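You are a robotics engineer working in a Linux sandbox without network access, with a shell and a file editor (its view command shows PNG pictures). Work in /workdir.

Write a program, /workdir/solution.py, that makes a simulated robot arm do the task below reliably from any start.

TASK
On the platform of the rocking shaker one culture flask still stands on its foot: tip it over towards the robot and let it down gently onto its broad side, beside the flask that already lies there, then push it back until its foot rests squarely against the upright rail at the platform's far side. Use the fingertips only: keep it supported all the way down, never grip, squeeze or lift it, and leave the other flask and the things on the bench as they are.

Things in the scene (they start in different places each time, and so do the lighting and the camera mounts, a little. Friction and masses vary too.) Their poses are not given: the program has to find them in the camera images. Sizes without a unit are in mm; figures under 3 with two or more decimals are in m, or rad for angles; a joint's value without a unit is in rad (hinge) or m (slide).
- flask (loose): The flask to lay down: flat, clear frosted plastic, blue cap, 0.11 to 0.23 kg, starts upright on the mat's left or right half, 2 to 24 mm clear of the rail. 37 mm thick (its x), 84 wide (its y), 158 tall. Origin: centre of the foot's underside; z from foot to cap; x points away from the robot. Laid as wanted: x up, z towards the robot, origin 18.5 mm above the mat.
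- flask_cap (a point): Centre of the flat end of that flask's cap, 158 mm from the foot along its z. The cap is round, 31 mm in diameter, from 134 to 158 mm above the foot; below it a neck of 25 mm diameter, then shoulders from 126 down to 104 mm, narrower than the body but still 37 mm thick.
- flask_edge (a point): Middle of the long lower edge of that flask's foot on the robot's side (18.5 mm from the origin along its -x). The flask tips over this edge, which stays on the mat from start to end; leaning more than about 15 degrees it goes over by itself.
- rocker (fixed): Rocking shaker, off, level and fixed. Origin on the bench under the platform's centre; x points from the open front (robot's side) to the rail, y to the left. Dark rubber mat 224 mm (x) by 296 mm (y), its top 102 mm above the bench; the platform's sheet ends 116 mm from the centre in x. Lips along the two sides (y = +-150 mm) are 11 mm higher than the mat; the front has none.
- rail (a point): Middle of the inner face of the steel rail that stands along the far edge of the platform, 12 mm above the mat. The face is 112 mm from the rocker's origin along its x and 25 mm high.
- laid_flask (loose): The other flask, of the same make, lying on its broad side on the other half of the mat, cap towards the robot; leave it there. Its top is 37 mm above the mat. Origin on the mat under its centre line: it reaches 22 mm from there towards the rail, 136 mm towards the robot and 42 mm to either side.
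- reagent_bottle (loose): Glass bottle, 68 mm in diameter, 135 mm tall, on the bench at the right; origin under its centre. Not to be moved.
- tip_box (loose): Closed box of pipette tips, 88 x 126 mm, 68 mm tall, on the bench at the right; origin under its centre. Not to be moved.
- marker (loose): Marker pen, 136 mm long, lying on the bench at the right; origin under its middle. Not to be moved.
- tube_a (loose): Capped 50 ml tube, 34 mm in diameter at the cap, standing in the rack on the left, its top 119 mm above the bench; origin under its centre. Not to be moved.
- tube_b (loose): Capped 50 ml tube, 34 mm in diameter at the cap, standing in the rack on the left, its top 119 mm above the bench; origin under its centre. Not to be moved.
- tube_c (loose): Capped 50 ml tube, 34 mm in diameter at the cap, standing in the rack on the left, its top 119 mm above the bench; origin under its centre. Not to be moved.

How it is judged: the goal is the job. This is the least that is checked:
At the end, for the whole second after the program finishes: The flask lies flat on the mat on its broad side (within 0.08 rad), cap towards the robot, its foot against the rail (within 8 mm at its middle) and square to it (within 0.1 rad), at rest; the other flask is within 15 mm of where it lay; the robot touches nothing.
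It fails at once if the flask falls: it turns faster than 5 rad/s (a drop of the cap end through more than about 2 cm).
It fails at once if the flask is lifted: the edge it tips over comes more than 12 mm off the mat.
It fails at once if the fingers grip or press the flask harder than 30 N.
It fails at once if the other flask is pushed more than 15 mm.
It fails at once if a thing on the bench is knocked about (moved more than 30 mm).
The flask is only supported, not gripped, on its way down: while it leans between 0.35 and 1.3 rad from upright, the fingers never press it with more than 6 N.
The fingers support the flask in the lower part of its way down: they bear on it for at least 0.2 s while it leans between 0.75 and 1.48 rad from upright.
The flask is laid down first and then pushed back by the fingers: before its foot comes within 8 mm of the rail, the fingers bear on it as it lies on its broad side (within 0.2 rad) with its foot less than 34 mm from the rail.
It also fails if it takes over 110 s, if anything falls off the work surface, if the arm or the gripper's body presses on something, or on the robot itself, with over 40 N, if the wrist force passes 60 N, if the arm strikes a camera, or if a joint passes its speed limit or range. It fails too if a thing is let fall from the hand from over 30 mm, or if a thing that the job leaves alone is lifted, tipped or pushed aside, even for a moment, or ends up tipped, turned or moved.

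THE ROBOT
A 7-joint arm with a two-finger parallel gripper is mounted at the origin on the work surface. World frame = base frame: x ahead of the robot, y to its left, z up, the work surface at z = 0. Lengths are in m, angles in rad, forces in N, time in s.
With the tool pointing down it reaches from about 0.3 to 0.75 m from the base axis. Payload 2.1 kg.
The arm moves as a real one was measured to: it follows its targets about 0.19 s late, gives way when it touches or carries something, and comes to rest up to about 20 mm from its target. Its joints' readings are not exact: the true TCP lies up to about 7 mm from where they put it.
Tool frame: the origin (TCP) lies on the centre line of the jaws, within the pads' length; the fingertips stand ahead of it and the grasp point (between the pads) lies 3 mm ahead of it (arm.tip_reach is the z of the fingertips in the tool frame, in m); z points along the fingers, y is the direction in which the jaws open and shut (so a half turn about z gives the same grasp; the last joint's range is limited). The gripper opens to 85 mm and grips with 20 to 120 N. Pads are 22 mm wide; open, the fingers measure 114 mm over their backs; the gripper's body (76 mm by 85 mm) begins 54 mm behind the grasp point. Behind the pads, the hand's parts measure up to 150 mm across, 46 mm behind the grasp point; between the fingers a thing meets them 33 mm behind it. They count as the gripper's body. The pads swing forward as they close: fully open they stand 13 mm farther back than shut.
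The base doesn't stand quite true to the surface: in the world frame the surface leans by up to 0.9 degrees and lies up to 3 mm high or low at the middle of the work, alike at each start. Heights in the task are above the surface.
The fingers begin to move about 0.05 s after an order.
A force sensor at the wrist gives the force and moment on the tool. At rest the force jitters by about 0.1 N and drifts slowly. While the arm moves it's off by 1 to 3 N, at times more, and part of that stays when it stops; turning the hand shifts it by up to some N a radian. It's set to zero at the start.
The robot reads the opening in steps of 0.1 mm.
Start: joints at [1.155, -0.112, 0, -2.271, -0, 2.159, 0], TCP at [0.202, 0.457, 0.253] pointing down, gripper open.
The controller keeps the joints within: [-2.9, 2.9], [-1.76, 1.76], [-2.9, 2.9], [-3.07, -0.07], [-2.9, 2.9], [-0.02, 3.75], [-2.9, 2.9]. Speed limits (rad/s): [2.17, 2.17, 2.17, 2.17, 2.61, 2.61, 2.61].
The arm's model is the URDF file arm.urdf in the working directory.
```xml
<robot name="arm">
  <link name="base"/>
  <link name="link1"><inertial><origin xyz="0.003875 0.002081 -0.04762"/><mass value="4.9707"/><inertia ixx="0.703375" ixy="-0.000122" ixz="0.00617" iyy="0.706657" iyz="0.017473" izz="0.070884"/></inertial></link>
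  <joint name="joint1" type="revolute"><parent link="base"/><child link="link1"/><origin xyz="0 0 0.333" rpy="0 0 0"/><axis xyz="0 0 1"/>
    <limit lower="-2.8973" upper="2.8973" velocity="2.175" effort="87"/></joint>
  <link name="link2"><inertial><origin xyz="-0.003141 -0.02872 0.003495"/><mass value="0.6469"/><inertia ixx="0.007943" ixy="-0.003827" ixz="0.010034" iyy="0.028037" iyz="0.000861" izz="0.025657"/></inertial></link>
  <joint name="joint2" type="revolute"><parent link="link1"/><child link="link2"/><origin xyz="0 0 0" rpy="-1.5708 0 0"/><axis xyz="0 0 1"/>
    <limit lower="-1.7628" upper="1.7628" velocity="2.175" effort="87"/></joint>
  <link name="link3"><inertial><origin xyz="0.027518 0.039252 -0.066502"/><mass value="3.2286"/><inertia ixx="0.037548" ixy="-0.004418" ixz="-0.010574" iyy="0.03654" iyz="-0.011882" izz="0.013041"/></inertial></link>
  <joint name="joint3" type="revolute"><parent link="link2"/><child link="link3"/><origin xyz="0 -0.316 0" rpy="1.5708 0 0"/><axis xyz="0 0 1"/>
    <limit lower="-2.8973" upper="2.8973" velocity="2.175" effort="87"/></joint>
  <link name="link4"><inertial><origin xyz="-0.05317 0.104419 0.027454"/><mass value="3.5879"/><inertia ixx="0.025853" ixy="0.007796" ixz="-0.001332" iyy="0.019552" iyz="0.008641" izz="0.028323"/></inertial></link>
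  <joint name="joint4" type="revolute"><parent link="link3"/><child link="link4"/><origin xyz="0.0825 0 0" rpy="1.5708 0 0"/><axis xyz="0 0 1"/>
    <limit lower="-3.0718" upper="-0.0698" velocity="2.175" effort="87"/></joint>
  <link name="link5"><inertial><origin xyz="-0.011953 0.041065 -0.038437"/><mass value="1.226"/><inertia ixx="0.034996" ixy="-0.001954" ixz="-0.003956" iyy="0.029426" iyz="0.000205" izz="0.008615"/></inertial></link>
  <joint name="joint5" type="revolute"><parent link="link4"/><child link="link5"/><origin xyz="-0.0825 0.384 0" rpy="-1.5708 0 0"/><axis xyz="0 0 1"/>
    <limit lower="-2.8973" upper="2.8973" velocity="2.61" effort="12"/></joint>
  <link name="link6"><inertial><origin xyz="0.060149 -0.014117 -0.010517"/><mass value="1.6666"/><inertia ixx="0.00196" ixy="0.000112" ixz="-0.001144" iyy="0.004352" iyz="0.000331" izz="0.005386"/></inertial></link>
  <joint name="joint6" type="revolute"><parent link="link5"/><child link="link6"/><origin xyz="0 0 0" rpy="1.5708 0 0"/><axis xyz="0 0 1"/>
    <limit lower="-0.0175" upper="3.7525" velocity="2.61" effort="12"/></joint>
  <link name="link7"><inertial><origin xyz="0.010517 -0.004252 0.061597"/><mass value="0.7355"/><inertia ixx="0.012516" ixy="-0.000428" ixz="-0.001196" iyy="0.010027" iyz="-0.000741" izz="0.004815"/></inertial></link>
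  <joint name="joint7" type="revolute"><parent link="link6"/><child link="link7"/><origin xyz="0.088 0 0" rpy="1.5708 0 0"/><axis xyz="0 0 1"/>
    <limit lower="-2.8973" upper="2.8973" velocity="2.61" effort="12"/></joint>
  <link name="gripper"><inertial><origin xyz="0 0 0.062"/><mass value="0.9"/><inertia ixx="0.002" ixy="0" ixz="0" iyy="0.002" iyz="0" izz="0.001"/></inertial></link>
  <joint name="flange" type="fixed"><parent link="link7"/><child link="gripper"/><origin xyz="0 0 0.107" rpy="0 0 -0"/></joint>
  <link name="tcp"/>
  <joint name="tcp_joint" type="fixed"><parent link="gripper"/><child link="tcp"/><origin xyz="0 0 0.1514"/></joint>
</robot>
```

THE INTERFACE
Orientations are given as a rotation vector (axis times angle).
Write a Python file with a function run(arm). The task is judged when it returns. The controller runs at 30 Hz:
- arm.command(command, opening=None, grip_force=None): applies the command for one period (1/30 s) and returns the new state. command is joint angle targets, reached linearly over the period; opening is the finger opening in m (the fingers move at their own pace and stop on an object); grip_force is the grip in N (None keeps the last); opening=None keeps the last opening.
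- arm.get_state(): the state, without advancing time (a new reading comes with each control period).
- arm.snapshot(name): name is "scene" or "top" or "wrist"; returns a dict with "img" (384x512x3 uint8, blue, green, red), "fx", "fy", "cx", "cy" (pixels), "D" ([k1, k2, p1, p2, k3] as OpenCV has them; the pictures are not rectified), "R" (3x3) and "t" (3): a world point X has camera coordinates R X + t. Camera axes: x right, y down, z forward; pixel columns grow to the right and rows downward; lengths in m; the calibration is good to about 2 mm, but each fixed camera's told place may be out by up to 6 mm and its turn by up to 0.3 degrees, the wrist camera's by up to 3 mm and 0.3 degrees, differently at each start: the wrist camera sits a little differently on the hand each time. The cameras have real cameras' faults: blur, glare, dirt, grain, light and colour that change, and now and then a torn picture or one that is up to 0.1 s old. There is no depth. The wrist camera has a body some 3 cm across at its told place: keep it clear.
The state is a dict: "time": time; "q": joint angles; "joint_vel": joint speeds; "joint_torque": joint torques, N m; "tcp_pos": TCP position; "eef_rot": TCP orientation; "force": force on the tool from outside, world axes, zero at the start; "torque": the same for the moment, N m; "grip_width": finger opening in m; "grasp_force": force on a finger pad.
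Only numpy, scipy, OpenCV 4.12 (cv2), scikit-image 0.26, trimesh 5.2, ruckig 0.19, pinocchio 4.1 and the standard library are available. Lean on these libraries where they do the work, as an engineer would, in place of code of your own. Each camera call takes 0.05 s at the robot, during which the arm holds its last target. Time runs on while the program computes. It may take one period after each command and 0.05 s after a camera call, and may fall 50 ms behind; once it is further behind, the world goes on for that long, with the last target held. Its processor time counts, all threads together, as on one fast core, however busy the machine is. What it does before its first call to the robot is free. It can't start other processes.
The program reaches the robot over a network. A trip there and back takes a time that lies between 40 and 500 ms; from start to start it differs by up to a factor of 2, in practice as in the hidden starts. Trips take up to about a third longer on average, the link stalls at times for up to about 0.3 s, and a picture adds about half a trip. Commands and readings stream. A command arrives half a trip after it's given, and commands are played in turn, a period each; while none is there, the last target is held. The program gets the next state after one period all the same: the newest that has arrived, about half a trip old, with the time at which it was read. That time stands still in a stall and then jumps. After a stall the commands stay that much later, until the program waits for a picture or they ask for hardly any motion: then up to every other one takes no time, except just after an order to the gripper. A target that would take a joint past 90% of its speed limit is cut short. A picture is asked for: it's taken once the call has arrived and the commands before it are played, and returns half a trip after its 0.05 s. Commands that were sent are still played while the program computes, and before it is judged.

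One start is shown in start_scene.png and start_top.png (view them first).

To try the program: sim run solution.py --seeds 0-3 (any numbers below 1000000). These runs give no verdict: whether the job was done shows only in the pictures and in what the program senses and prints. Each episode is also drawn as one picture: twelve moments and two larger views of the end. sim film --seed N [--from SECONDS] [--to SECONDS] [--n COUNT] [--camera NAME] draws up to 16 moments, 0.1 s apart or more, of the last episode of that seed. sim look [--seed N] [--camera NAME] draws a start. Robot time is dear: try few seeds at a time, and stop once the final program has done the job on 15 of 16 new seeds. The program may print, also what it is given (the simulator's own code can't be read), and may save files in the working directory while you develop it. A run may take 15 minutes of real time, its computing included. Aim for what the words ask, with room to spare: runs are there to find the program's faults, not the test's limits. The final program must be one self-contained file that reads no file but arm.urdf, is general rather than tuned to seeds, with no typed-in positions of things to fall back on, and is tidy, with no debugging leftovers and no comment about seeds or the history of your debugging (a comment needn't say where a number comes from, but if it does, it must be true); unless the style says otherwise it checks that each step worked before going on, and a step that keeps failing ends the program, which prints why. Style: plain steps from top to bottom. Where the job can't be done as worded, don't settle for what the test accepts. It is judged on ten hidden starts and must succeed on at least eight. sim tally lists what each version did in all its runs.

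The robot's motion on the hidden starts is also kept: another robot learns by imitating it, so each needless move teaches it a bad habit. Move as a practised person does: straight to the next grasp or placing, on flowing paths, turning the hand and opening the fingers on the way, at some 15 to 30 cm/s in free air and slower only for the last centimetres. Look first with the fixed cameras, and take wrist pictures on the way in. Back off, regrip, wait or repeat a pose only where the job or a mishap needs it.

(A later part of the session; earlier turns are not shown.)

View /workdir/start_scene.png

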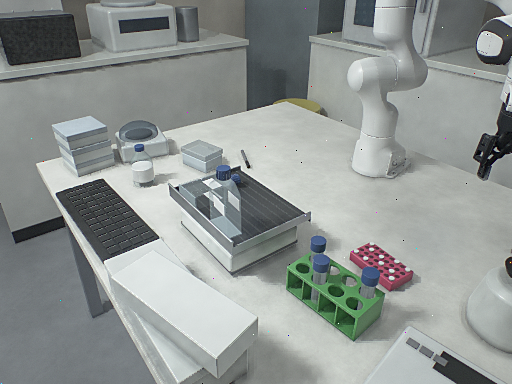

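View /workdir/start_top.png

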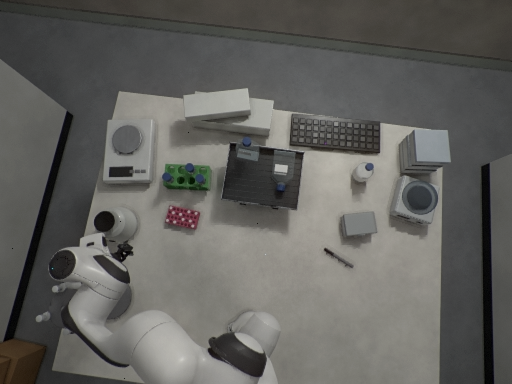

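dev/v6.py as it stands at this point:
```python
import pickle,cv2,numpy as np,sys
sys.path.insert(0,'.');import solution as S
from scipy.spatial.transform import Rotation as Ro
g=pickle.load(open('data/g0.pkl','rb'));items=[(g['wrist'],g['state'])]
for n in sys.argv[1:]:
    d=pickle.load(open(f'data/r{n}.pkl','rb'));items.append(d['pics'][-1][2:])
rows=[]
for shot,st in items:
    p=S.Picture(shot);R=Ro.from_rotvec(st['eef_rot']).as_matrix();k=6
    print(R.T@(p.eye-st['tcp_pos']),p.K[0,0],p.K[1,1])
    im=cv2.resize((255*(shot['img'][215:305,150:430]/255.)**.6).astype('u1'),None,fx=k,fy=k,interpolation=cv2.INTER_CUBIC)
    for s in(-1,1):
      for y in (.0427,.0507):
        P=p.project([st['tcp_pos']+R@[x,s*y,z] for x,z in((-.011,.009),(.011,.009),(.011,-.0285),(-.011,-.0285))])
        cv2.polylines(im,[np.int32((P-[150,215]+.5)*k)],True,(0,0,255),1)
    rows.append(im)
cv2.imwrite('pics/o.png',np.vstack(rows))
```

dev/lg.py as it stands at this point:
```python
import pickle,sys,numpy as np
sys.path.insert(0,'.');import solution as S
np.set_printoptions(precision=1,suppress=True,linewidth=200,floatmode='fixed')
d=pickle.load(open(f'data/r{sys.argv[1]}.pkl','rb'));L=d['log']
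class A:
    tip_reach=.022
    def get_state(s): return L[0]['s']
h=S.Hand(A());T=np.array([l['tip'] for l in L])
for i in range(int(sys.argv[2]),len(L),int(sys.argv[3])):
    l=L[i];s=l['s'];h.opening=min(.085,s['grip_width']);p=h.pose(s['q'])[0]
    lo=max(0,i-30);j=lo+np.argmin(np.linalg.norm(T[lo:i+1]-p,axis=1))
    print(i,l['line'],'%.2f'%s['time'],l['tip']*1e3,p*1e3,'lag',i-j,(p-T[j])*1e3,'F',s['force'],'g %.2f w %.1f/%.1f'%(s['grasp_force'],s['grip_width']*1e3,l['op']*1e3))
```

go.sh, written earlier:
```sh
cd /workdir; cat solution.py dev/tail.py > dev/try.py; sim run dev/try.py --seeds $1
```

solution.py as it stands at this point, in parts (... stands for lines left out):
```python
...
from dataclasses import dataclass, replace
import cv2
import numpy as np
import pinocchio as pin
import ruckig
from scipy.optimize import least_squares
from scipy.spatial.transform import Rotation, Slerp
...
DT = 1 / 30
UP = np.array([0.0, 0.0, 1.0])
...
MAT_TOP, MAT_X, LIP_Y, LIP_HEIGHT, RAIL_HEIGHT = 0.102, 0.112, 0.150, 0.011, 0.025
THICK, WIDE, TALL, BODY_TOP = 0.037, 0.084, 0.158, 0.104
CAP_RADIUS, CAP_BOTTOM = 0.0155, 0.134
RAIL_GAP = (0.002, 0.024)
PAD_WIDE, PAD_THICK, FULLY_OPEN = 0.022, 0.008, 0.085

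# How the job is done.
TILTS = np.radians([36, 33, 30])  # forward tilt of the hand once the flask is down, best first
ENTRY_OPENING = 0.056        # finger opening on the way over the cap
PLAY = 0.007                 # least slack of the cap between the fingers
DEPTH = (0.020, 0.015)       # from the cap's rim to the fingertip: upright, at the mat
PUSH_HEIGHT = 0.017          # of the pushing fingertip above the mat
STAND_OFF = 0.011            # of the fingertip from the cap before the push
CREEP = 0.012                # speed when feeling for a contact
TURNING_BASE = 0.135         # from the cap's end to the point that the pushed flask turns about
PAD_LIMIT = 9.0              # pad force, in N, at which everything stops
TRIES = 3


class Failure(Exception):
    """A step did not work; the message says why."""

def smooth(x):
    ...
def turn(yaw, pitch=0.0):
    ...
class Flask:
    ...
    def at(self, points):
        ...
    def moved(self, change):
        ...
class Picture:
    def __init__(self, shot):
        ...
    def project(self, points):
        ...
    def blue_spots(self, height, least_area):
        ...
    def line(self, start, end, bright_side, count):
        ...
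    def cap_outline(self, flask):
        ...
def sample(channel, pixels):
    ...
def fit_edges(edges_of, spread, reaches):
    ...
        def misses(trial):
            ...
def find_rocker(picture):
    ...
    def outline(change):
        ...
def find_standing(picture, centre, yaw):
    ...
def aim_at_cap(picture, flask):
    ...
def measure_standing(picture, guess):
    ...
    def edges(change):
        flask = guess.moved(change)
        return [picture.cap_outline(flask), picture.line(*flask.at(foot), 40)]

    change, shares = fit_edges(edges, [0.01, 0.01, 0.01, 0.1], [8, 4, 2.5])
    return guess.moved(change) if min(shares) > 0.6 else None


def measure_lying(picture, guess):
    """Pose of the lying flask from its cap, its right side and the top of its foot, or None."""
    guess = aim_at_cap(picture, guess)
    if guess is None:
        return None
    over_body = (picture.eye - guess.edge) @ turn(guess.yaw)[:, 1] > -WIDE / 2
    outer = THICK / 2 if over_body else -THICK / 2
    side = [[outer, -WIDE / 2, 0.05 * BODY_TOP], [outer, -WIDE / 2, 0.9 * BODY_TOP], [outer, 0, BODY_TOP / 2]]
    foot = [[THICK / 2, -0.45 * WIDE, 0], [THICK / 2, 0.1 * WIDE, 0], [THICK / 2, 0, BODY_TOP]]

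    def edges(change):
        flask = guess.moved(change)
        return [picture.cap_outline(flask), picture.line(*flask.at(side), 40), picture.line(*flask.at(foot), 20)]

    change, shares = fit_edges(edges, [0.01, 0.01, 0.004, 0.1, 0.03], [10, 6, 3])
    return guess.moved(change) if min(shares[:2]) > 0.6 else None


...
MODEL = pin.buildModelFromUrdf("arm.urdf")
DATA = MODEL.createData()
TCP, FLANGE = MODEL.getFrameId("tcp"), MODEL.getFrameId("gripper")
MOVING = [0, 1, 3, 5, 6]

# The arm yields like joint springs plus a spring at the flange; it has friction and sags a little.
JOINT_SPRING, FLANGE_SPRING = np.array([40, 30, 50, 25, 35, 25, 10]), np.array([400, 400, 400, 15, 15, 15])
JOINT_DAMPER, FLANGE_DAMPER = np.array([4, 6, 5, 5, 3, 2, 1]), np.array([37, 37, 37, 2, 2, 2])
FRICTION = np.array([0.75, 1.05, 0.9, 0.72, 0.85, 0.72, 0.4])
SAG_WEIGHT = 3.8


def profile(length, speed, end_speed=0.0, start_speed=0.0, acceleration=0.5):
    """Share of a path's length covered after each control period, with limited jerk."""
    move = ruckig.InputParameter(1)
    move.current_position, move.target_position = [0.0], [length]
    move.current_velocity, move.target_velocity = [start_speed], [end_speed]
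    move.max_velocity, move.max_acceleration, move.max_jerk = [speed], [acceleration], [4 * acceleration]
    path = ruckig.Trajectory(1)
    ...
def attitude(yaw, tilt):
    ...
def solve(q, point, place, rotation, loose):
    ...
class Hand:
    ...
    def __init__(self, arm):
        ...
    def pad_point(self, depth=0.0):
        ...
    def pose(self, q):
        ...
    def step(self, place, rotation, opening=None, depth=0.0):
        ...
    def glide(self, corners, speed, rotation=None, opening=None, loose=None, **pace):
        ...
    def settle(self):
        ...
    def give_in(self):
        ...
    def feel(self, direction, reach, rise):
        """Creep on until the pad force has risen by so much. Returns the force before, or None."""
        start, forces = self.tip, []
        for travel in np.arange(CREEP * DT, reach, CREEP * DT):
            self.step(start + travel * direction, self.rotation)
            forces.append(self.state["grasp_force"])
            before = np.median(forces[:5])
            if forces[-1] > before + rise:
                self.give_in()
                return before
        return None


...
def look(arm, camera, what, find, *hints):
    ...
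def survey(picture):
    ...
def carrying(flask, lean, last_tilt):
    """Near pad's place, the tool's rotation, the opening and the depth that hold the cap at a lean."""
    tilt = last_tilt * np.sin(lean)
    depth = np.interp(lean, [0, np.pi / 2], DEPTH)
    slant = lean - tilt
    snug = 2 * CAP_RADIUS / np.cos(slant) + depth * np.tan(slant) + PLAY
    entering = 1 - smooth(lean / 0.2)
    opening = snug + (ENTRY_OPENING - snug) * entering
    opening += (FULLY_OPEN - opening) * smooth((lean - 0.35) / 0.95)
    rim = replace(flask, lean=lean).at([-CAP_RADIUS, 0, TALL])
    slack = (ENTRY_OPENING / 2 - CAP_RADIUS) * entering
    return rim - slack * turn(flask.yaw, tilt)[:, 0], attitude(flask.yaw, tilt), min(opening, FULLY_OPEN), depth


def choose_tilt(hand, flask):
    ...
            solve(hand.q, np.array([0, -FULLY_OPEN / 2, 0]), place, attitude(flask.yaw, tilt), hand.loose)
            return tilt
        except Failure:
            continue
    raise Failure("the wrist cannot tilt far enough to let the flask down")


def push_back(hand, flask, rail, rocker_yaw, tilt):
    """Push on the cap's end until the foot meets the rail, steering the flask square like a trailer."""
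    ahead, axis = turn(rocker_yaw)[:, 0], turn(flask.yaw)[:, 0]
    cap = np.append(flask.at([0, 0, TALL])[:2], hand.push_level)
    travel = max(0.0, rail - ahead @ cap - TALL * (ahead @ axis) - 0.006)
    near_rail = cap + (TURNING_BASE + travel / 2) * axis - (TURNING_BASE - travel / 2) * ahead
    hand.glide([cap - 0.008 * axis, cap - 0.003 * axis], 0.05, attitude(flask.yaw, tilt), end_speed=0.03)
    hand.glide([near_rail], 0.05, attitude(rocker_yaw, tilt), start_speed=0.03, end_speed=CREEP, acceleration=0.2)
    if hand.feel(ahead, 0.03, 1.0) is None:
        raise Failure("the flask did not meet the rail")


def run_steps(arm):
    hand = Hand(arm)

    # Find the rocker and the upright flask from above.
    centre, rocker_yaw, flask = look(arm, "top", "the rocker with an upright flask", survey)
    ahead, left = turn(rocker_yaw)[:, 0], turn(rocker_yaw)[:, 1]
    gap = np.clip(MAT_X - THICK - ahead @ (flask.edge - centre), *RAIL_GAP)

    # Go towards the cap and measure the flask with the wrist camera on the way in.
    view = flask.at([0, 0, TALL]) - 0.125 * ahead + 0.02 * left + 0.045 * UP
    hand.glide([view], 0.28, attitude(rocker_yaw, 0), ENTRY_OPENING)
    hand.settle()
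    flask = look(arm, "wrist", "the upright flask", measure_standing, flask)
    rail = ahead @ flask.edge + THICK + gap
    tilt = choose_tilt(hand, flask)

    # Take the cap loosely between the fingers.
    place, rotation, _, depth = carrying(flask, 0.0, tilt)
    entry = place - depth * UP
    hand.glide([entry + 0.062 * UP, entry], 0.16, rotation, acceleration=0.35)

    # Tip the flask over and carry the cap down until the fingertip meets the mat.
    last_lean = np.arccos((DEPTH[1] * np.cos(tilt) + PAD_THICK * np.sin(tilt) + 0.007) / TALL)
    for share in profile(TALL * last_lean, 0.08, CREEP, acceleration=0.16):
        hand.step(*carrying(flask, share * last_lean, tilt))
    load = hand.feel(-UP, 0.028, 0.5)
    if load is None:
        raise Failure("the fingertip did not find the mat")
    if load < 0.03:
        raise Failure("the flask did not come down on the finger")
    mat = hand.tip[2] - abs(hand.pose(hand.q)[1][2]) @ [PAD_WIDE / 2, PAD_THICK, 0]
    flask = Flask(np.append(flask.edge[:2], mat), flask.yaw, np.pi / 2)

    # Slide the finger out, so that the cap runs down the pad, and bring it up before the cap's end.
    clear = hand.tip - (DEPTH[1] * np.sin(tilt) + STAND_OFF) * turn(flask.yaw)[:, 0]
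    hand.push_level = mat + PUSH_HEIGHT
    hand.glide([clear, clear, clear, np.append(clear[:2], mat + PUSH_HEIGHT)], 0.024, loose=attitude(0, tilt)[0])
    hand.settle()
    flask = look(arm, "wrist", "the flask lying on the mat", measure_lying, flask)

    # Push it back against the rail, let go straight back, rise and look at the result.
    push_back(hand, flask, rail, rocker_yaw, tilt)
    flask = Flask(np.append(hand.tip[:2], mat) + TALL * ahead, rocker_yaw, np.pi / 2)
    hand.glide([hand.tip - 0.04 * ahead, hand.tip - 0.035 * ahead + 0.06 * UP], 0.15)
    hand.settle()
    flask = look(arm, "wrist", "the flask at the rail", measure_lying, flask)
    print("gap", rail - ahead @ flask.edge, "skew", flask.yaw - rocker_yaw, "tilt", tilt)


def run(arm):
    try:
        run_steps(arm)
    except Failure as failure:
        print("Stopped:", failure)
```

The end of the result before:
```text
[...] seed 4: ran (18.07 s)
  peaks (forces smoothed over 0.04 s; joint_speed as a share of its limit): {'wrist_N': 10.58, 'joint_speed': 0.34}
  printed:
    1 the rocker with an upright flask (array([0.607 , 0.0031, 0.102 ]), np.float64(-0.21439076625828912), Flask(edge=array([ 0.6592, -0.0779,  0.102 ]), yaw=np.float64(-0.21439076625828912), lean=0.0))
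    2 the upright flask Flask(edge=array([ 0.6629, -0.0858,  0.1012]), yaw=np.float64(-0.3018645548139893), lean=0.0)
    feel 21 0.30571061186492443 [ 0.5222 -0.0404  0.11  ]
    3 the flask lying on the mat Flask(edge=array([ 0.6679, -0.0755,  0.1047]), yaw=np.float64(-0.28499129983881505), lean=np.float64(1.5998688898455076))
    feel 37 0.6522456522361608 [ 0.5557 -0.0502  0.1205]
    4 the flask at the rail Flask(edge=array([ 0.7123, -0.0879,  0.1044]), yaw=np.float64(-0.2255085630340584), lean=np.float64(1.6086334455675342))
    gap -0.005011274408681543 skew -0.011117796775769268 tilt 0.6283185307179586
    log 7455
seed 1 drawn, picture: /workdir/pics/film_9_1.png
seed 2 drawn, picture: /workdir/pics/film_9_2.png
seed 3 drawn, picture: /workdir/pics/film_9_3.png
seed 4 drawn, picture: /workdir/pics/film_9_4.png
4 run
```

```bash
cd /workdir; cat > dev/v6.py <<'E'
import pickle,cv2,numpy as np,sys
sys.path.insert(0,'.');import solution as S
from scipy.spatial.transform import Rotation as Ro
from numpy import array
from solution import Flask
ims=[]
for n in sys.argv[1:]:
    d=pickle.load(open(f'data/r{n}.pkl','rb'));shot,st=d['pics'][d['ev'][3][1]][2:]
    p=S.Picture(shot);R=Ro.from_rotvec(st['eef_rot']).as_matrix();k=5
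    g=S.measure_lying(p,eval(d['ev'][3][2]));tip=st['tcp_pos']+R@[0,-.0425,.009]
    print(n,'cap-tip',np.round(1e3*S.turn(g.yaw).T@(g.at([0,0,.158])-tip),1),'slope',R[2,0].round(2))
    im=cv2.resize((255*(shot['img'][200:305,290:410]/255.)**.6).astype('u1'),None,fx=k,fy=k,interpolation=cv2.INTER_CUBIC)
    P=p.project([st['tcp_pos']+R@[x,-.0427,z] for x,z in((-.011,.009),(.011,.009),(.011,-.0285),(-.011,-.0285))])
    cv2.polylines(im,[np.int32((P-[290,200]+.5)*k)],True,(0,0,255),1)
    ims.append(im)
while len(ims)%3: ims.append(ims[0]*0)
cv2.imwrite('pics/o.png',np.vstack([np.hstack(ims[i:i+3]) for i in range(0,len(ims),3)]))
E
python3 dev/v6.py 7200 0895 4251 9369 7455; python3 dev/lg.py 4251 84 4; sim film --seed 2 --from 5.5 --to 12 --n 16 --camera wrist
```

View /workdir/pics/o.png

```text
7200 cap-tip [ 9.6  7.2 -2.1] slope 0.03
0895 cap-tip [14.9 12.5  0.3] slope -0.18
4251 cap-tip [11.3  5.8 -0.3] slope 0.15
9369 cap-tip [12.6  8.6 -0.9] slope -0.09
7455 cap-tip [11.2  5.6 -2.5] slope 0.16
84 441 3.11 [522.1 -55.3 304.1] [501.2 -19.6 300.7] lag 8 [2.2 1.8 0.6] F [1.0 0.4 0.0] g 0.00 w 58.0/56.4
88 441 3.23 [526.3 -61.4 304.8] [514.9 -40.3 303.2] lag 8 [1.9 1.6 0.6] F [ 1.1 -2.8 -0.4] g 0.00 w 57.1/56.1
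92 441 3.36 [527.1 -62.7 305.0] [524.0 -54.3 304.7] lag 8 [1.9 1.0 0.6] F [ 0.5 -0.8  0.6] g 0.00 w 56.4/56.0
96 442 3.51 [527.1 -62.7 305.0] [529.1 -62.3 305.6] lag 2 [2.0 0.4 0.6] F [ 0.9 -0.3  0.7] g 0.00 w 56.0/56.0
100 450 3.95 [527.3 -62.8 305.0] [529.7 -63.3 305.7] lag 0 [ 2.3 -0.6  0.7] F [0.2 0.2 0.5] g 0.00 w 56.0/56.0
104 450 4.11 [529.9 -64.0 304.9] [529.7 -63.4 305.7] lag 0 [-0.2  0.6  0.7] F [0.2 0.3 0.4] g 0.00 w 56.0/56.0
108 450 4.24 [537.5 -67.5 304.5] [529.7 -63.4 305.7] lag 4 [-0.2  0.6  0.7] F [0.1 0.1 0.3] g 0.00 w 56.0/56.0
112 450 4.37 [550.8 -73.6 303.2] [530.5 -63.8 305.5] lag 8 [0.6 0.2 0.5] F [-0.5  0.4  0.2] g 0.00 w 56.0/56.0
116 450 4.51 [568.4 -81.7 299.4] [536.1 -66.4 305.2] lag 9 [ 1.0 -0.1  0.5] F [-1.8  1.2  1.1] g 0.00 w 56.0/56.0
120 450 4.65 [586.6 -90.0 291.7] [548.6 -72.0 304.4] lag 9 [ 1.6 -0.1  0.7] F [-0.4 -0.4  1.2] g 0.00 w 56.0/56.0
124 450 4.73 [601.8 -97.0 278.8] [558.9 -76.5 303.0] lag 10 [-0.3  1.0  1.4] F [ 1.2 -0.3  1.9] g 0.00 w 56.0/56.0
128 450 4.90 [ 610.4 -101.0  262.7] [582.5 -87.0 296.3] lag 9 [0.3 1.0 2.2] F [ 0.1 -0.4  0.3] g 0.00 w 56.0/56.0
132 450 5.05 [ 613.1 -102.2  250.0] [600.3 -95.4 284.1] lag 9 [1.8 0.1 1.6] F [-0.2 -0.3 -0.8] g 0.00 w 56.0/56.0
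136 450 5.18 [ 613.6 -102.4  243.1] [609.5 -99.4 273.3] lag 10 [2.4 0.0 2.5] F [ 0.5 -0.8 -0.8] g 0.00 w 56.0/56.0
140 450 5.32 [ 613.6 -102.4  241.3] [ 615.2 -101.3  262.0] lag 11 [3.7 0.2 2.9] F [ 0.6  0.4 -1.4] g 0.00 w 56.0/56.0
144 455 5.45 [ 613.6 -102.4  241.2] [ 617.3 -102.1  251.6] lag 12 [4.2 0.2 1.6] F [ 0.0 -0.5 -0.5] g 0.00 w 56.0/56.0
148 455 5.55 [ 612.9 -102.2  241.2] [ 616.3 -102.2  245.4] lag 14 [ 2.9  0.2 -0.4] F [-0.6  0.1 -0.4] g 0.00 w 56.0/56.0
152 455 5.69 [ 610.7 -101.4  241.1] [ 615.4 -102.3  242.1] lag 15 [ 1.9  0.2 -0.2] F [ 0.2  0.1 -0.2] g 0.00 w 56.0/55.3
156 455 5.85 [ 607.8 -100.3  240.9] [ 615.4 -102.3  242.0] lag 18 [1.8 0.1 0.2] F [-0.0 -0.4  0.4] g 0.00 w 56.0/52.0
160 455 5.95 [605.0 -99.3 240.6] [ 615.7 -102.4  241.6] lag 21 [2.1 0.1 0.1] F [ 0.2 -0.0  0.1] g 0.00 w 55.9/45.4
164 455 6.10 [600.3 -97.5 239.8] [ 614.2 -102.2  241.1] lag 22 [ 0.6  0.2 -0.1] F [ 0.3  0.2 -0.3] g 0.00 w 54.8/39.8
168 455 6.22 [591.5 -94.4 238.1] [ 611.9 -102.1  241.2] lag 18 [-0.1 -0.2  0.1] F [ 0.7 -0.3 -0.2] g 0.00 w 51.6/39.9
172 455 6.38 [582.5 -91.2 235.7] [ 608.5 -101.3  241.7] lag 17 [-0.1 -0.7  0.7] F [ 0.2 -0.0 -0.6] g 0.09 w 43.2/40.5
176 455 6.47 [573.6 -88.0 232.6] [605.0 -99.4 241.7] lag 16 [ 0.0 -0.1  1.1] F [1.0 0.5 1.1] g 0.10 w 40.0/41.3
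180 455 6.65 [565.0 -84.9 228.9] [593.2 -94.2 239.5] lag 13 [-0.5  1.0  0.8] F [-0.4 -0.8 -1.0] g 0.03 w 40.1/43.2
184 455 6.78 [556.6 -81.9 224.5] [584.3 -91.0 236.8] lag 13 [-0.4  1.0  0.4] F [0.6 0.9 0.0] g 0.04 w 40.6/46.1
188 455 6.90 [548.4 -79.0 219.5] [575.5 -88.1 233.5] lag 13 [-0.3  0.7  0.1] F [-0.5 -0.2  1.2] g 0.00 w 41.6/49.8
192 455 7.04 [540.6 -76.2 213.9] [565.8 -84.8 229.2] lag 12 [0.8 0.1 0.3] F [-0.3  1.1  0.5] g 0.06 w 43.7/54.0
196 455 7.16 [533.2 -73.6 207.7] [558.0 -82.0 225.0] lag 13 [-0.6  0.7 -0.6] F [0.5 0.0 1.5] g 0.18 w 46.6/58.6
200 455 7.30 [526.1 -71.1 201.0] [549.0 -78.8 219.4] lag 12 [ 0.6  0.2 -0.1] F [ 0.1 -0.0  1.3] g 0.10 w 50.6/63.4
204 455 7.45 [519.4 -68.7 193.7] [539.9 -75.6 212.8] lag 11 [1.2 0.0 0.4] F [-0.3 -0.4  0.7] g 0.05 w 55.6/68.0
208 455 7.53 [513.2 -66.5 186.0] [535.1 -73.9 208.8] lag 13 [ 0.1  0.4 -0.5] F [-0.2 -0.2  0.9] g 0.13 w 58.5/72.4
212 455 7.68 [507.5 -64.5 177.8] [526.8 -70.9 201.1] lag 12 [0.7 0.2 0.1] F [-0.4 -0.9  0.9] g 0.10 w 63.9/76.3
216 455 7.84 [502.3 -62.7 169.2] [518.8 -68.0 192.3] lag 11 [1.0 0.1 0.5] F [-2.0 -1.4 -0.2] g 0.21 w 69.0/79.7
220 455 7.96 [497.7 -61.1 160.1] [512.8 -66.0 185.8] lag 12 [-0.5  0.6 -0.2] F [-1.4  0.1  0.9] g 0.26 w 73.0/82.2
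224 455 8.12 [493.6 -59.6 150.8] [505.9 -63.5 176.1] lag 11 [-0.3  0.5  0.4] F [-0.3  0.5  2.0] g 0.21 w 77.5/84.0
228 455 8.24 [490.1 -58.4 141.2] [501.2 -62.0 167.0] lag 11 [0.1 0.3 0.0] F [-1.4  1.0  0.5] g 0.40 w 80.3/84.9
232 455 8.38 [487.4 -57.5 132.1] [496.6 -60.7 157.2] lag 11 [ 0.0 -0.0 -0.6] F [-1.4  0.5  0.2] g 0.27 w 82.8/85.0
236 455 8.51 [485.7 -56.9 125.1] [492.8 -59.6 147.6] lag 11 [ 0.1 -0.3 -0.8] F [-0.8 -0.1  0.1] g 0.24 w 84.2/85.0
240 455 8.65 [484.8 -56.6 120.6] [489.2 -58.4 137.3] lag 10 [ 0.6 -0.5  0.8] F [-0.5 -0.1  0.4] g 0.25 w 84.9/85.0
244 455 8.78 [484.4 -56.4 118.3] [486.6 -57.5 128.7] lag 10 [ 0.1 -0.3  0.4] F [-1.0 -0.4 -0.1] g 0.26 w 85.0/85.0
248 456 8.89 [484.2 -56.4 116.7] [484.9 -56.9 122.3] lag 10 [-0.2 -0.2 -0.3] F [-1.1  0.4  0.3] g 0.27 w 85.0/85.0
252 456 9.05 [484.2 -56.4 115.1] [484.0 -56.6 117.1] lag 5 [-0.2 -0.2 -0.0] F [-0.9 -0.1  0.3] g 0.26 w 85.0/85.0
256 456 9.18 [484.2 -56.4 113.5] [483.8 -56.5 115.2] lag 4 [-0.5 -0.1  0.1] F [-0.6  0.2 -0.0] g 0.28 w 85.0/85.0
260 456 9.27 [484.2 -56.4 111.9] [483.6 -56.4 114.4] lag 6 [-0.6 -0.1  0.1] F [-1.0  0.1  0.1] g 0.27 w 85.0/85.0
264 456 9.44 [484.2 -56.4 110.3] [483.4 -56.4 112.3] lag 5 [-0.9 -0.0 -0.0] F [-0.5  0.2  0.6] g 0.27 w 85.0/85.0
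268 456 9.57 [484.2 -56.4 108.7] [483.2 -56.4 110.7] lag 5 [-1.1  0.0 -0.0] F [-0.5  0.1  0.5] g 0.27 w 85.0/85.0
272 456 9.62 [484.2 -56.4 107.1] [483.1 -56.4 110.1] lag 7 [-1.2  0.0  0.2] F [-1.1  0.1  0.2] g 0.27 w 85.0/85.0
276 467 9.80 [483.0 -56.2 109.3] [483.3 -56.4 109.3] lag 2 [ 0.1 -0.0 -0.0] F [-3.8  0.7  4.0] g 2.17 w 85.0/85.0
280 467 9.94 [480.5 -55.4 109.3] [483.4 -56.4 109.2] lag 6 [ 0.1 -0.0 -0.1] F [-5.2  0.6  5.1] g 2.77 w 85.0/85.0
284 467 10.12 [477.5 -54.4 109.3] [483.7 -56.4 109.1] lag 10 [ 0.4 -0.0 -0.2] F [-5.3  0.7  5.9] g 3.22 w 85.0/85.0
288 467 10.25 [474.5 -53.4 109.4] [483.4 -56.3 109.3] lag 14 [ 0.2  0.0 -0.0] F [-1.3 -0.3  2.9] g 1.62 w 85.0/85.0
292 467 10.35 [471.5 -52.3 109.4] [482.2 -55.9 109.7] lag 14 [0.3 0.0 0.3] F [-0.3 -0.0  0.7] g 0.54 w 85.0/85.0
296 467 10.49 [468.5 -51.3 109.5] [478.8 -54.9 109.6] lag 14 [-0.2 -0.0  0.3] F [-0.7 -0.1  1.0] g 0.74 w 85.0/85.0
300 467 10.65 [465.6 -50.3 110.1] [475.2 -54.0 109.6] lag 13 [-0.0 -0.3  0.3] F [0.4 0.3 0.6] g 0.74 w 85.0/85.0
304 467 10.78 [464.6 -50.0 113.0] [472.5 -52.8 109.8] lag 13 [ 0.2 -0.3  0.4] F [-0.1  0.1  1.3] g 0.16 w 85.0/85.0
308 467 10.90 [464.5 -49.9 116.1] [469.5 -51.6 109.8] lag 13 [0.3 0.0 0.4] F [-0.5 -0.2  2.0] g 0.14 w 85.0/85.0
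312 467 11.05 [464.5 -49.9 119.3] [465.9 -50.3 110.1] lag 12 [0.3 0.1 0.0] F [-1.0  0.4  1.2] g 0.00 w 85.0/85.0
316 467 11.16 [464.5 -49.9 120.6] [464.9 -49.8 112.4] lag 13 [0.3 0.2 0.2] F [-0.9  0.6  1.1] g 0.00 w 85.0/85.0
320 468 11.32 [464.5 -49.9 120.6] [464.8 -49.3 115.9] lag 12 [ 0.3  0.7 -0.2] F [-1.3 -0.1  1.2] g 0.00 w 85.0/85.0
324 472 11.83 [464.8 -49.7 120.6] [464.7 -48.6 120.4] lag 0 [-0.0  1.0 -0.2] F [-0.6 -0.2  1.0] g 0.00 w 85.0/85.0
328 472 11.99 [467.3 -47.3 120.6] [464.7 -48.6 120.4] lag 3 [-0.3  0.7 -0.2] F [-0.8 -0.2  0.9] g 0.00 w 85.0/85.0
332 472 12.12 [472.2 -45.4 120.6] [464.7 -48.6 120.4] lag 7 [-0.3  0.7 -0.2] F [-0.7 -0.2  0.9] g 0.00 w 85.0/85.0
336 472 12.25 [476.1 -46.8 120.6] [465.6 -47.7 120.5] lag 9 [-0.8  0.3 -0.2] F [-0.7 -0.5  0.6] g 0.00 w 85.0/85.0
340 472 12.37 [480.4 -49.3 120.6] [470.8 -45.4 120.5] lag 9 [-0.3  0.1 -0.1] F [-1.2  1.0  0.9] g 0.00 w 85.0/85.0
344 472 12.49 [485.9 -52.6 120.6] [476.2 -45.4 120.1] lag 9 [ 1.0  0.8 -0.6] F [-0.5 -1.4  0.5] g 0.00 w 85.0/85.0
348 472 12.65 [491.7 -55.9 120.6] [479.8 -46.7 119.4] lag 9 [ 0.7  1.9 -1.3] F [-3.3  0.8  3.2] g 1.17 w 85.0/85.0
352 472 12.78 [497.4 -59.3 120.6] [483.9 -49.6 119.5] lag 10 [ 0.8  1.3 -1.1] F [-1.7  1.9  1.9] g 0.85 w 85.0/85.0
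356 472 12.89 [503.1 -62.7 120.6] [488.3 -53.0 119.5] lag 11 [ 0.9  0.4 -1.1] F [-2.7  1.8  1.5] g 0.87 w 85.0/85.0
360 472 13.06 [508.8 -66.1 120.6] [494.9 -57.3 119.5] lag 10 [ 0.4  0.3 -1.1] F [-2.2  0.7  2.3] g 0.98 w 85.0/85.0
364 472 13.19 [514.0 -69.1 120.6] [500.2 -60.4 119.5] lag 10 [-0.0  0.6 -1.1] F [-2.1 -0.0  1.4] g 0.90 w 85.0/85.0
368 472 13.28 [517.2 -71.0 120.6] [504.1 -62.8 119.5] lag 11 [-0.4  0.8 -1.1] F [-2.1  2.0  1.7] g 0.89 w 85.0/85.0
372 472 13.46 [518.9 -72.0 120.6] [511.4 -67.2 119.5] lag 10 [-0.1  0.5 -1.1] F [-2.2  0.4  2.4] g 0.88 w 85.0/85.0
376 472 13.59 [520.4 -72.3 120.6] [515.5 -69.7 119.6] lag 11 [ 0.5  0.0 -1.1] F [-2.8  0.1  1.2] g 0.84 w 85.0/85.0
380 472 13.72 [522.0 -72.7 120.6] [517.3 -70.8 119.6] lag 12 [ 0.1  0.2 -1.1] F [-2.5  0.8  1.4] g 0.89 w 85.0/85.0
384 472 13.85 [523.6 -73.0 120.6] [518.4 -71.2 119.6] lag 14 [ 0.2  0.3 -1.1] F [-2.2  0.4  1.6] g 0.91 w 85.0/85.0
388 472 13.97 [525.1 -73.4 120.6] [519.7 -71.6 119.6] lag 14 [ 0.0  0.6 -1.1] F [-2.3  0.9  1.8] g 0.89 w 85.0/85.0
392 472 14.12 [526.7 -73.7 120.6] [521.4 -72.0 119.6] lag 14 [ 0.2  0.5 -1.0] F [-2.2  0.8  1.5] g 0.89 w 85.0/85.0
396 472 14.26 [528.3 -74.0 120.6] [522.8 -72.3 119.5] lag 14 [ 0.0  0.5 -1.1] F [-5.1  1.5  4.2] g 2.41 w 85.0/85.0
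400 474 14.38 [522.1 -72.1 119.5] [522.8 -72.3 119.4] lag 3 [ 0.0 -0.0 -0.1] F [-6.3  1.5  5.2] g 2.86 w 85.0/85.0
404 474 14.53 [516.8 -71.0 119.9] [522.9 -72.3 119.4] lag 7 [ 0.1 -0.0 -0.1] F [-8.1  1.9  6.3] g 3.68 w 85.0/85.0
408 474 14.67 [504.7 -68.4 124.0] [522.3 -72.3 118.9] lag 9 [-0.2 -0.0 -0.6] F [-0.0  0.9  1.6] g 0.00 w 85.0/85.0
412 474 14.80 [493.1 -65.8 137.7] [519.5 -71.9 118.9] lag 10 [-0.7 -0.1 -0.6] F [-0.5  0.1  1.0] g 0.00 w 85.0/85.0
416 474 14.92 [488.6 -64.9 155.9] [510.7 -70.4 120.3] lag 10 [-0.7 -0.6 -0.8] F [-1.7  0.2  0.4] g 0.00 w 85.0/85.0
420 474 15.06 [488.1 -64.8 170.8] [496.6 -66.8 131.0] lag 10 [-1.5  0.1  1.3] F [-2.1 -0.3  0.7] g 0.00 w 85.0/85.0
424 474 15.18 [488.5 -64.8 178.0] [490.2 -64.8 149.3] lag 9 [ 1.0  0.2 -2.1] F [-1.9  2.3  0.8] g 0.00 w 85.0/85.0
428 474 15.32 [488.6 -64.9 179.5] [488.6 -64.4 168.7] lag 9 [0.5 0.4 1.0] F [-1.4  1.1  3.0] g 0.00 w 85.0/85.0
432 475 15.46 [488.6 -64.9 179.5] [487.8 -64.3 178.0] lag 8 [-0.7  0.6 -0.0] F [-1.3  0.4  2.0] g 0.00 w 85.0/85.0
picture: /workdir/pics/part_2_2.png
```

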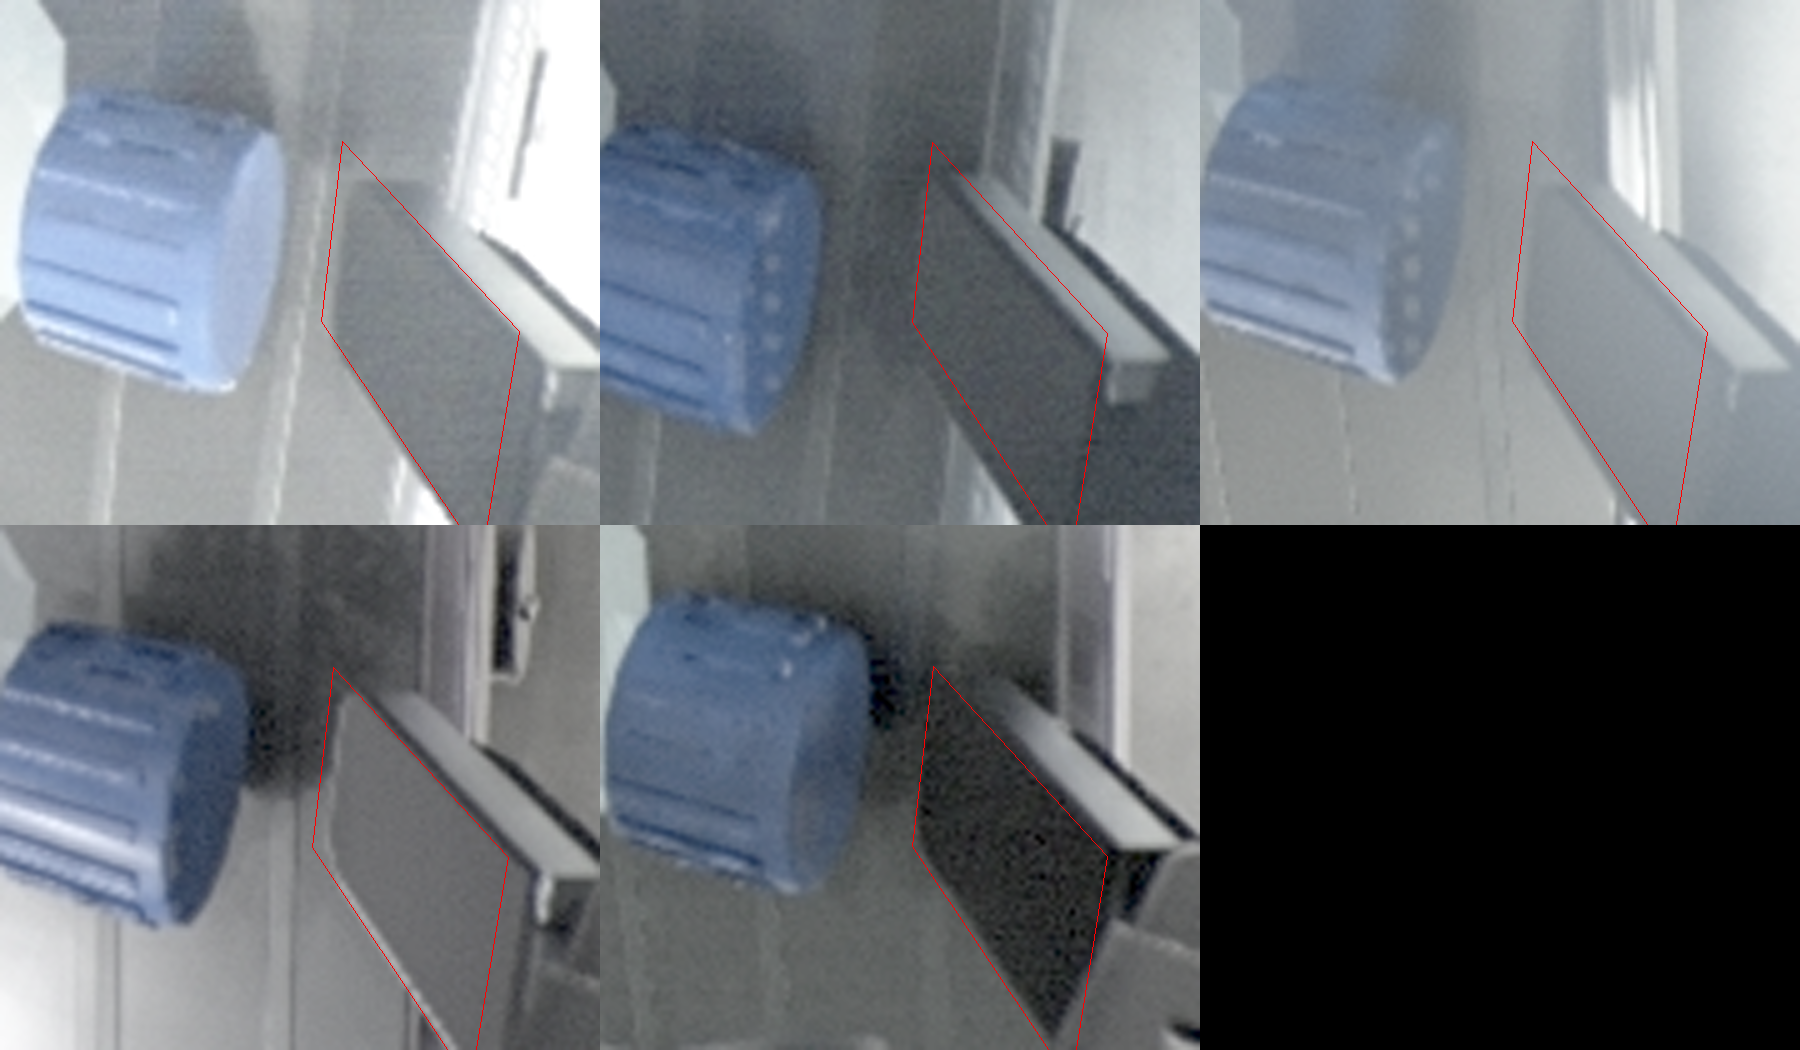

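```bash
cd /workdir; python3 - <<'E'
s=open('solution.py').read()
def rep(a,b):
    global s
    assert s.count(a)==1,a
    s=s.replace(a,b)
rep("PLAY = 0.007 ","PLAY = 0.005 ")
rep("PAD_LIMIT = 9.0  ","PAD_LIMIT = 12.0 ")
rep("SAG_WEIGHT = 3.8\n","SAG_WEIGHT = 3.8\n# By the joints' readings, things lie this much farther left with the hand tilted than with it upright.\nREADING_DRIFT = 0.0075\n")
rep("if forces[-1] > before + rise:","if forces[-1] > max(before, rise) + rise:")
rep("    rim = replace(flask, lean=lean).at([-CAP_RADIUS, 0, TALL])","    rim = replace(flask, lean=lean).at([-CAP_RADIUS, READING_DRIFT * np.sin(lean), TALL])")
rep("def push_back(hand, flask, rail, rocker_yaw, tilt):","def push_back(hand, flask, mat, rail, rocker_yaw, tilt):")
rep("[:2], hand.push_level)","[:2], mat + PUSH_HEIGHT)")
rep("CREEP, acceleration=0.16)","CREEP, acceleration=0.22)")
rep("0.028, 0.5)","0.028, 0.4)")
a=s.index("    flask = Flask(np.append(flask.edge[:2], mat), flask.yaw, np.pi / 2)");b=s.index('def run(arm)')
s=s[:a]+'''    flask = Flask(np.append(flask.at([-THICK / 2, READING_DRIFT, 0])[:2], mat), flask.yaw, np.pi / 2)

    # Slide the finger out, so that the cap runs down the pad, and bring it up before the cap's end.
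    clear = np.append(flask.at([0, 0, TALL + STAND_OFF])[:2], hand.tip[2])
    ready = np.append(clear[:2], mat + PUSH_HEIGHT)
    hand.glide([clear, clear, clear, ready], 0.024, loose=attitude(0, tilt)[0])
    hand.settle()
    flask = look(arm, "wrist", "the flask lying on the mat", measure_lying, flask)

    # Push it back against the rail, let go straight back, rise and look at the result.
    for _ in range(TRIES):
        push_back(hand, flask, mat, rail, rocker_yaw, tilt)
        flask = Flask(np.append(hand.tip[:2], mat) + TALL * ahead, rocker_yaw, np.pi / 2)
        hand.glide([hand.tip - 0.04 * ahead, hand.tip - 0.035 * ahead + 0.06 * UP], 0.15)
        hand.settle()
        flask = look(arm, "wrist", "the flask at the rail", measure_lying, flask)
        gap, skew = rail - ahead @ flask.edge, flask.yaw - rocker_yaw
        if gap < 0.008 and abs(skew) < 0.06:
            print(f"Done: the flask lies against the rail, {abs(skew):.3f} rad from square.")
            return
    raise Failure(f"the flask stays {1000 * gap:.0f} mm from the rail and {abs(skew):.2f} rad from square")


'''+s[b:]
rep("    return guess.moved(change) if min(shares[:2]) > 0.6 else None","    return guess.moved(change) if min(shares[:2]) > 0.6 and abs(change[4]) < 0.15 else None")
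rep('''def measure_lying(picture, guess):
    """Pose of the lying flask from its cap, its right side and the top of its foot, or None."""
''','''def measure_lying(picture, guess):
    """Pose of the lying flask from its cap, its right side and the top of its foot, or None."""
''')
open('solution.py','w').write(s)
E
cat > dev/marg.py <<'E'
import pickle,cv2,numpy as np,sys,glob
sys.path.insert(0,'.');sys.path.insert(0,'dev');import solution as S, v4
from numpy import array
from solution import Flask
for fn in sys.argv[1:]:
    d=pickle.load(open(f'data/r{fn}.pkl','rb'));o=[fn]
    for k,(what,i,r) in enumerate(d['ev']):
        if what=='feel': continue
        r=eval(r);p=S.Picture(d['pics'][i][2]);f=r[2] if isinstance(r,tuple) else r
        if not isinstance(f,Flask): continue
        if k==0: S.find_rocker(p)
        elif k==1: S.measure_standing(p,f)
        else: S.measure_lying(p,S.replace(f,lean=np.pi/2,edge=np.append(f.edge[:2],.104)))
        u=p.project(f.at([0,0,.146]))[0].round().astype(int);w=2 if k==0 else 12
        n,l,st,_=cv2.connectedComponentsWithStats(np.uint8(p.blueness>.15))
        o.append('| %d b%.2f a%d %s'%(i,np.median(p.blueness[u[1]-w:u[1]+w+1,u[0]-w:u[0]+w+1]),st[l[u[1],u[0]],4],v4.last['s']))
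    print(*o)
E
python3 dev/marg.py 7200 0895 4251 9369 7455; bash dev/go.sh 5-10
```

```text
7200 | 0 b0.29 a67 [0.77 0.57 1.   1.  ] | 1 b0.25 a1640 [0.92 1.  ] | 2 b0.24 a2390 [0.96 1.   1.  ]
0895 | 0 b0.27 a64 [0.73 0.9  1.   1.  ] | 1 b0.28 a1775 [0.92 1.  ] | 2 b0.27 a2721 [0.98 1.   1.  ] | 3 b0.29 a1421 [1.   0.92 1.  ]
4251 | 0 b0.32 a60 [0.1  0.93 1.   1.  ] | 1 b0.22 a1499 [0.96 1.  ] | 2 b0.17 a1950 [0.92 1.   1.  ] | 3 b0.19 a1178 [0.96 1.   1.  ]
9369 | 0 b0.29 a59 [0.27 0.87 1.   1.  ] | 1 b0.25 a1614 [0.88 1.  ] | 2 b0.26 a2377 [1.   0.98 1.  ] | 3 b0.27 a1277 [0.98 0.95 0.8 ]
7455 | 0 b0.29 a75 [1.   0.77 1.   1.  ] | 1 b0.29 a1758 [0.94 1.  ] | 2 b0.26 a2622 [1. 1. 1.] | 3 b0.31 a1420 [1.   0.98 1.  ]
seed 5: ran (17.42 s, 0.05 s of it while the program computed)
  peaks (forces smoothed over 0.04 s; joint_speed as a share of its limit): {'wrist_N': 9.78, 'joint_speed': 0.35}
  printed:
    1 the rocker with an upright flask (array([0.5977, 0.0368, 0.102 ]), np.float64(-0.11253238269757297), Flask(edge=array([0.6608, 0.0951, 0.102 ]), yaw=np.float64(-0.11253238269757297), lean=0.0))
    2 the upright flask Flask(edge=array([0.6663, 0.0901, 0.1012]), yaw=np.float64(-0.2349829862354397), lean=0.0)
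    feel 17 0.31307277269661427 [0.5252 0.1352 0.1115]
    3 the flask lying on the mat Flask(edge=array([0.6669, 0.1022, 0.1047]), yaw=np.float64(-0.21878904518820316), lean=np.float64(1.5935920407969426))
    feel 36 0.6502470639196462 [0.5684 0.1136 0.121 ]
    4 the flask at the rail Flask(edge=array([0.7265, 0.0919, 0.1048]), yaw=np.float64(-0.13281868164218272), lean=np.float64(1.6058824076052904))
    Done: the flask lies against the rail, 0.020 rad from square.
    log 1913
seed 6: ran (18.19 s)
  peaks (forces smoothed over 0.04 s; joint_speed as a share of its limit): {'wrist_N': 12.34, 'joint_speed': 0.34}
  printed:
    1 the rocker with an upright flask (array([ 0.589 , -0.0196,  0.102 ]), np.float64(-0.059063034321924626), Flask(edge=array([0.662 , 0.0461, 0.102 ]), yaw=np.float64(-0.059063034321924626), lean=0.0))
    2 the upright flask Flask(edge=array([0.6641, 0.0412, 0.1058]), yaw=np.float64(-0.1255076048689478), lean=0.0)
    feel 31 0.32888615503907204 [0.5181 0.0687 0.1104]
    3 the flask lying on the mat Flask(edge=array([0.6653, 0.0515, 0.1081]), yaw=np.float64(-0.11798693391862597), lean=np.float64(1.6096234797909375))
    feel 42 0.6504424590821145 [0.552  0.0588 0.1206]
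    4 the flask at the rail Flask(edge=array([0.7081, 0.0452, 0.1083]), yaw=np.float64(-0.07575366403245157), lean=np.float64(1.6053181012017772))
    Done: the flask lies against the rail, 0.017 rad from square.
    log 7408
seed 7: ran (13.87 s, 0.06 s of it while the program computed)
  peaks (forces smoothed over 0.04 s; joint_speed as a share of its limit): {'wrist_N': 6.18, 'joint_speed': 0.33}
  printed:
    1 the rocker with an upright flask (array([0.5961, 0.0475, 0.102 ]), np.float64(-0.1418453646170207), Flask(edge=array([ 0.6515, -0.0314,  0.102 ]), yaw=np.float64(-0.1418453646170207), lean=0.0))
    2 the upright flask Flask(edge=array([ 0.6527, -0.0383,  0.104 ]), yaw=np.float64(-0.07622573972686263), lean=0.0)
    feel 24 0.3215895686298609 [ 0.5056 -0.0191  0.1094]
    Stopped: could not see the flask lying on the mat in 3 pictures
    log 6008
seed 8: ran (17.76 s, 0.05 s of it while the program computed)
  peaks (forces smoothed over 0.04 s; joint_speed as a share of its limit): {'wrist_N': 12.84, 'joint_speed': 0.34}
  printed:
    1 the rocker with an upright flask (array([0.5798, 0.0519, 0.102 ]), np.float64(0.1417539331746945), Flask(edge=array([0.6353, 0.1288, 0.102 ]), yaw=np.float64(0.1417539331746945), lean=0.0))
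    2 the upright flask Flask(edge=array([0.6385, 0.1279, 0.1053]), yaw=np.float64(0.10994273556387824), lean=0.0)
    feel 30 0.2824903093278408 [0.4906 0.12   0.1098]
    3 the flask lying on the mat Flask(edge=array([0.6384, 0.1385, 0.1075]), yaw=np.float64(0.10174207413945308), lean=np.float64(1.5974854845400739))
    feel 37 1.167113922219869 [0.5272 0.123  0.121 ]
    4 the flask at the rail Flask(edge=array([0.6847, 0.1427, 0.1069]), yaw=np.float64(0.13097525662513132), lean=np.float64(1.5941871257318143))
    Done: the flask lies against the rail, 0.011 rad from square.
    log 7352
seed 9: ran (18.16 s, 0.05 s of it while the program computed)
  peaks (forces smoothed over 0.04 s; joint_speed as a share of its limit): {'wrist_N': 11.53, 'joint_speed': 0.34}
  printed:
    1 the rocker with an upright flask (array([ 0.6154, -0.0234,  0.102 ]), np.float64(0.13071874265324943), Flask(edge=array([0.6666, 0.0589, 0.102 ]), yaw=np.float64(0.13071874265324943), lean=0.0))
    2 the upright flask Flask(edge=array([0.6592, 0.0473, 0.1067]), yaw=np.float64(0.22538215018561925), lean=0.0)
    feel 33 0.2682806085795164 [0.5134 0.0205 0.1099]
    3 the flask lying on the mat Flask(edge=array([0.6621, 0.0576, 0.1066]), yaw=np.float64(0.22601231213381492), lean=np.float64(1.6021840061133994))
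    feel 39 0.7817578691538074 [0.5534 0.0431 0.1202]
    4 the flask at the rail Flask(edge=array([0.71  , 0.0565, 0.1068]), yaw=np.float64(0.09318581361031988), lean=np.float64(1.6025362290911056))
    Done: the flask lies against the rail, 0.038 rad from square.
    log 2055
seed 10: ran (18.82 s)
  peaks (forces smoothed over 0.04 s; joint_speed as a share of its limit): {'wrist_N': 12.19, 'joint_speed': 0.35}
  printed:
    1 the rocker with an upright flask (array([ 0.6109, -0.0327,  0.102 ]), np.float64(-0.1810726481671695), Flask(edge=array([ 0.6625, -0.1086,  0.102 ]), yaw=np.float64(-0.1810726481671695), lean=0.0))
    2 the upright flask Flask(edge=array([ 0.6636, -0.1165,  0.102 ]), yaw=np.float64(-0.10752854997109525), lean=0.0)
    feel 29 0.2892138250172138 [ 0.5173 -0.0931  0.1096]
    3 the flask lying on the mat Flask(edge=array([ 0.6686, -0.1074,  0.1066]), yaw=np.float64(-0.10600317974582524), lean=np.float64(1.607057283266904))
    feel 39 0.6683019192132633 [ 0.5576 -0.0868  0.1206]
    4 the flask at the rail Flask(edge=array([ 0.7159, -0.1226,  0.1066]), yaw=np.float64(-0.22708282029333177), lean=np.float64(1.6168970608435598))
    Done: the flask lies against the rail, 0.046 rad from square.
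    log 6722
seed 5 drawn, picture: /workdir/pics/film_15_5.png
seed 6 drawn, picture: /workdir/pics/film_15_6.png
seed 7 drawn, picture: /workdir/pics/film_15_7.png
seed 8 drawn, picture: /workdir/pics/film_15_8.png
seed 9 drawn, picture: /workdir/pics/film_15_9.png
seed 10 drawn, picture: /workdir/pics/film_15_10.png
6 run
```

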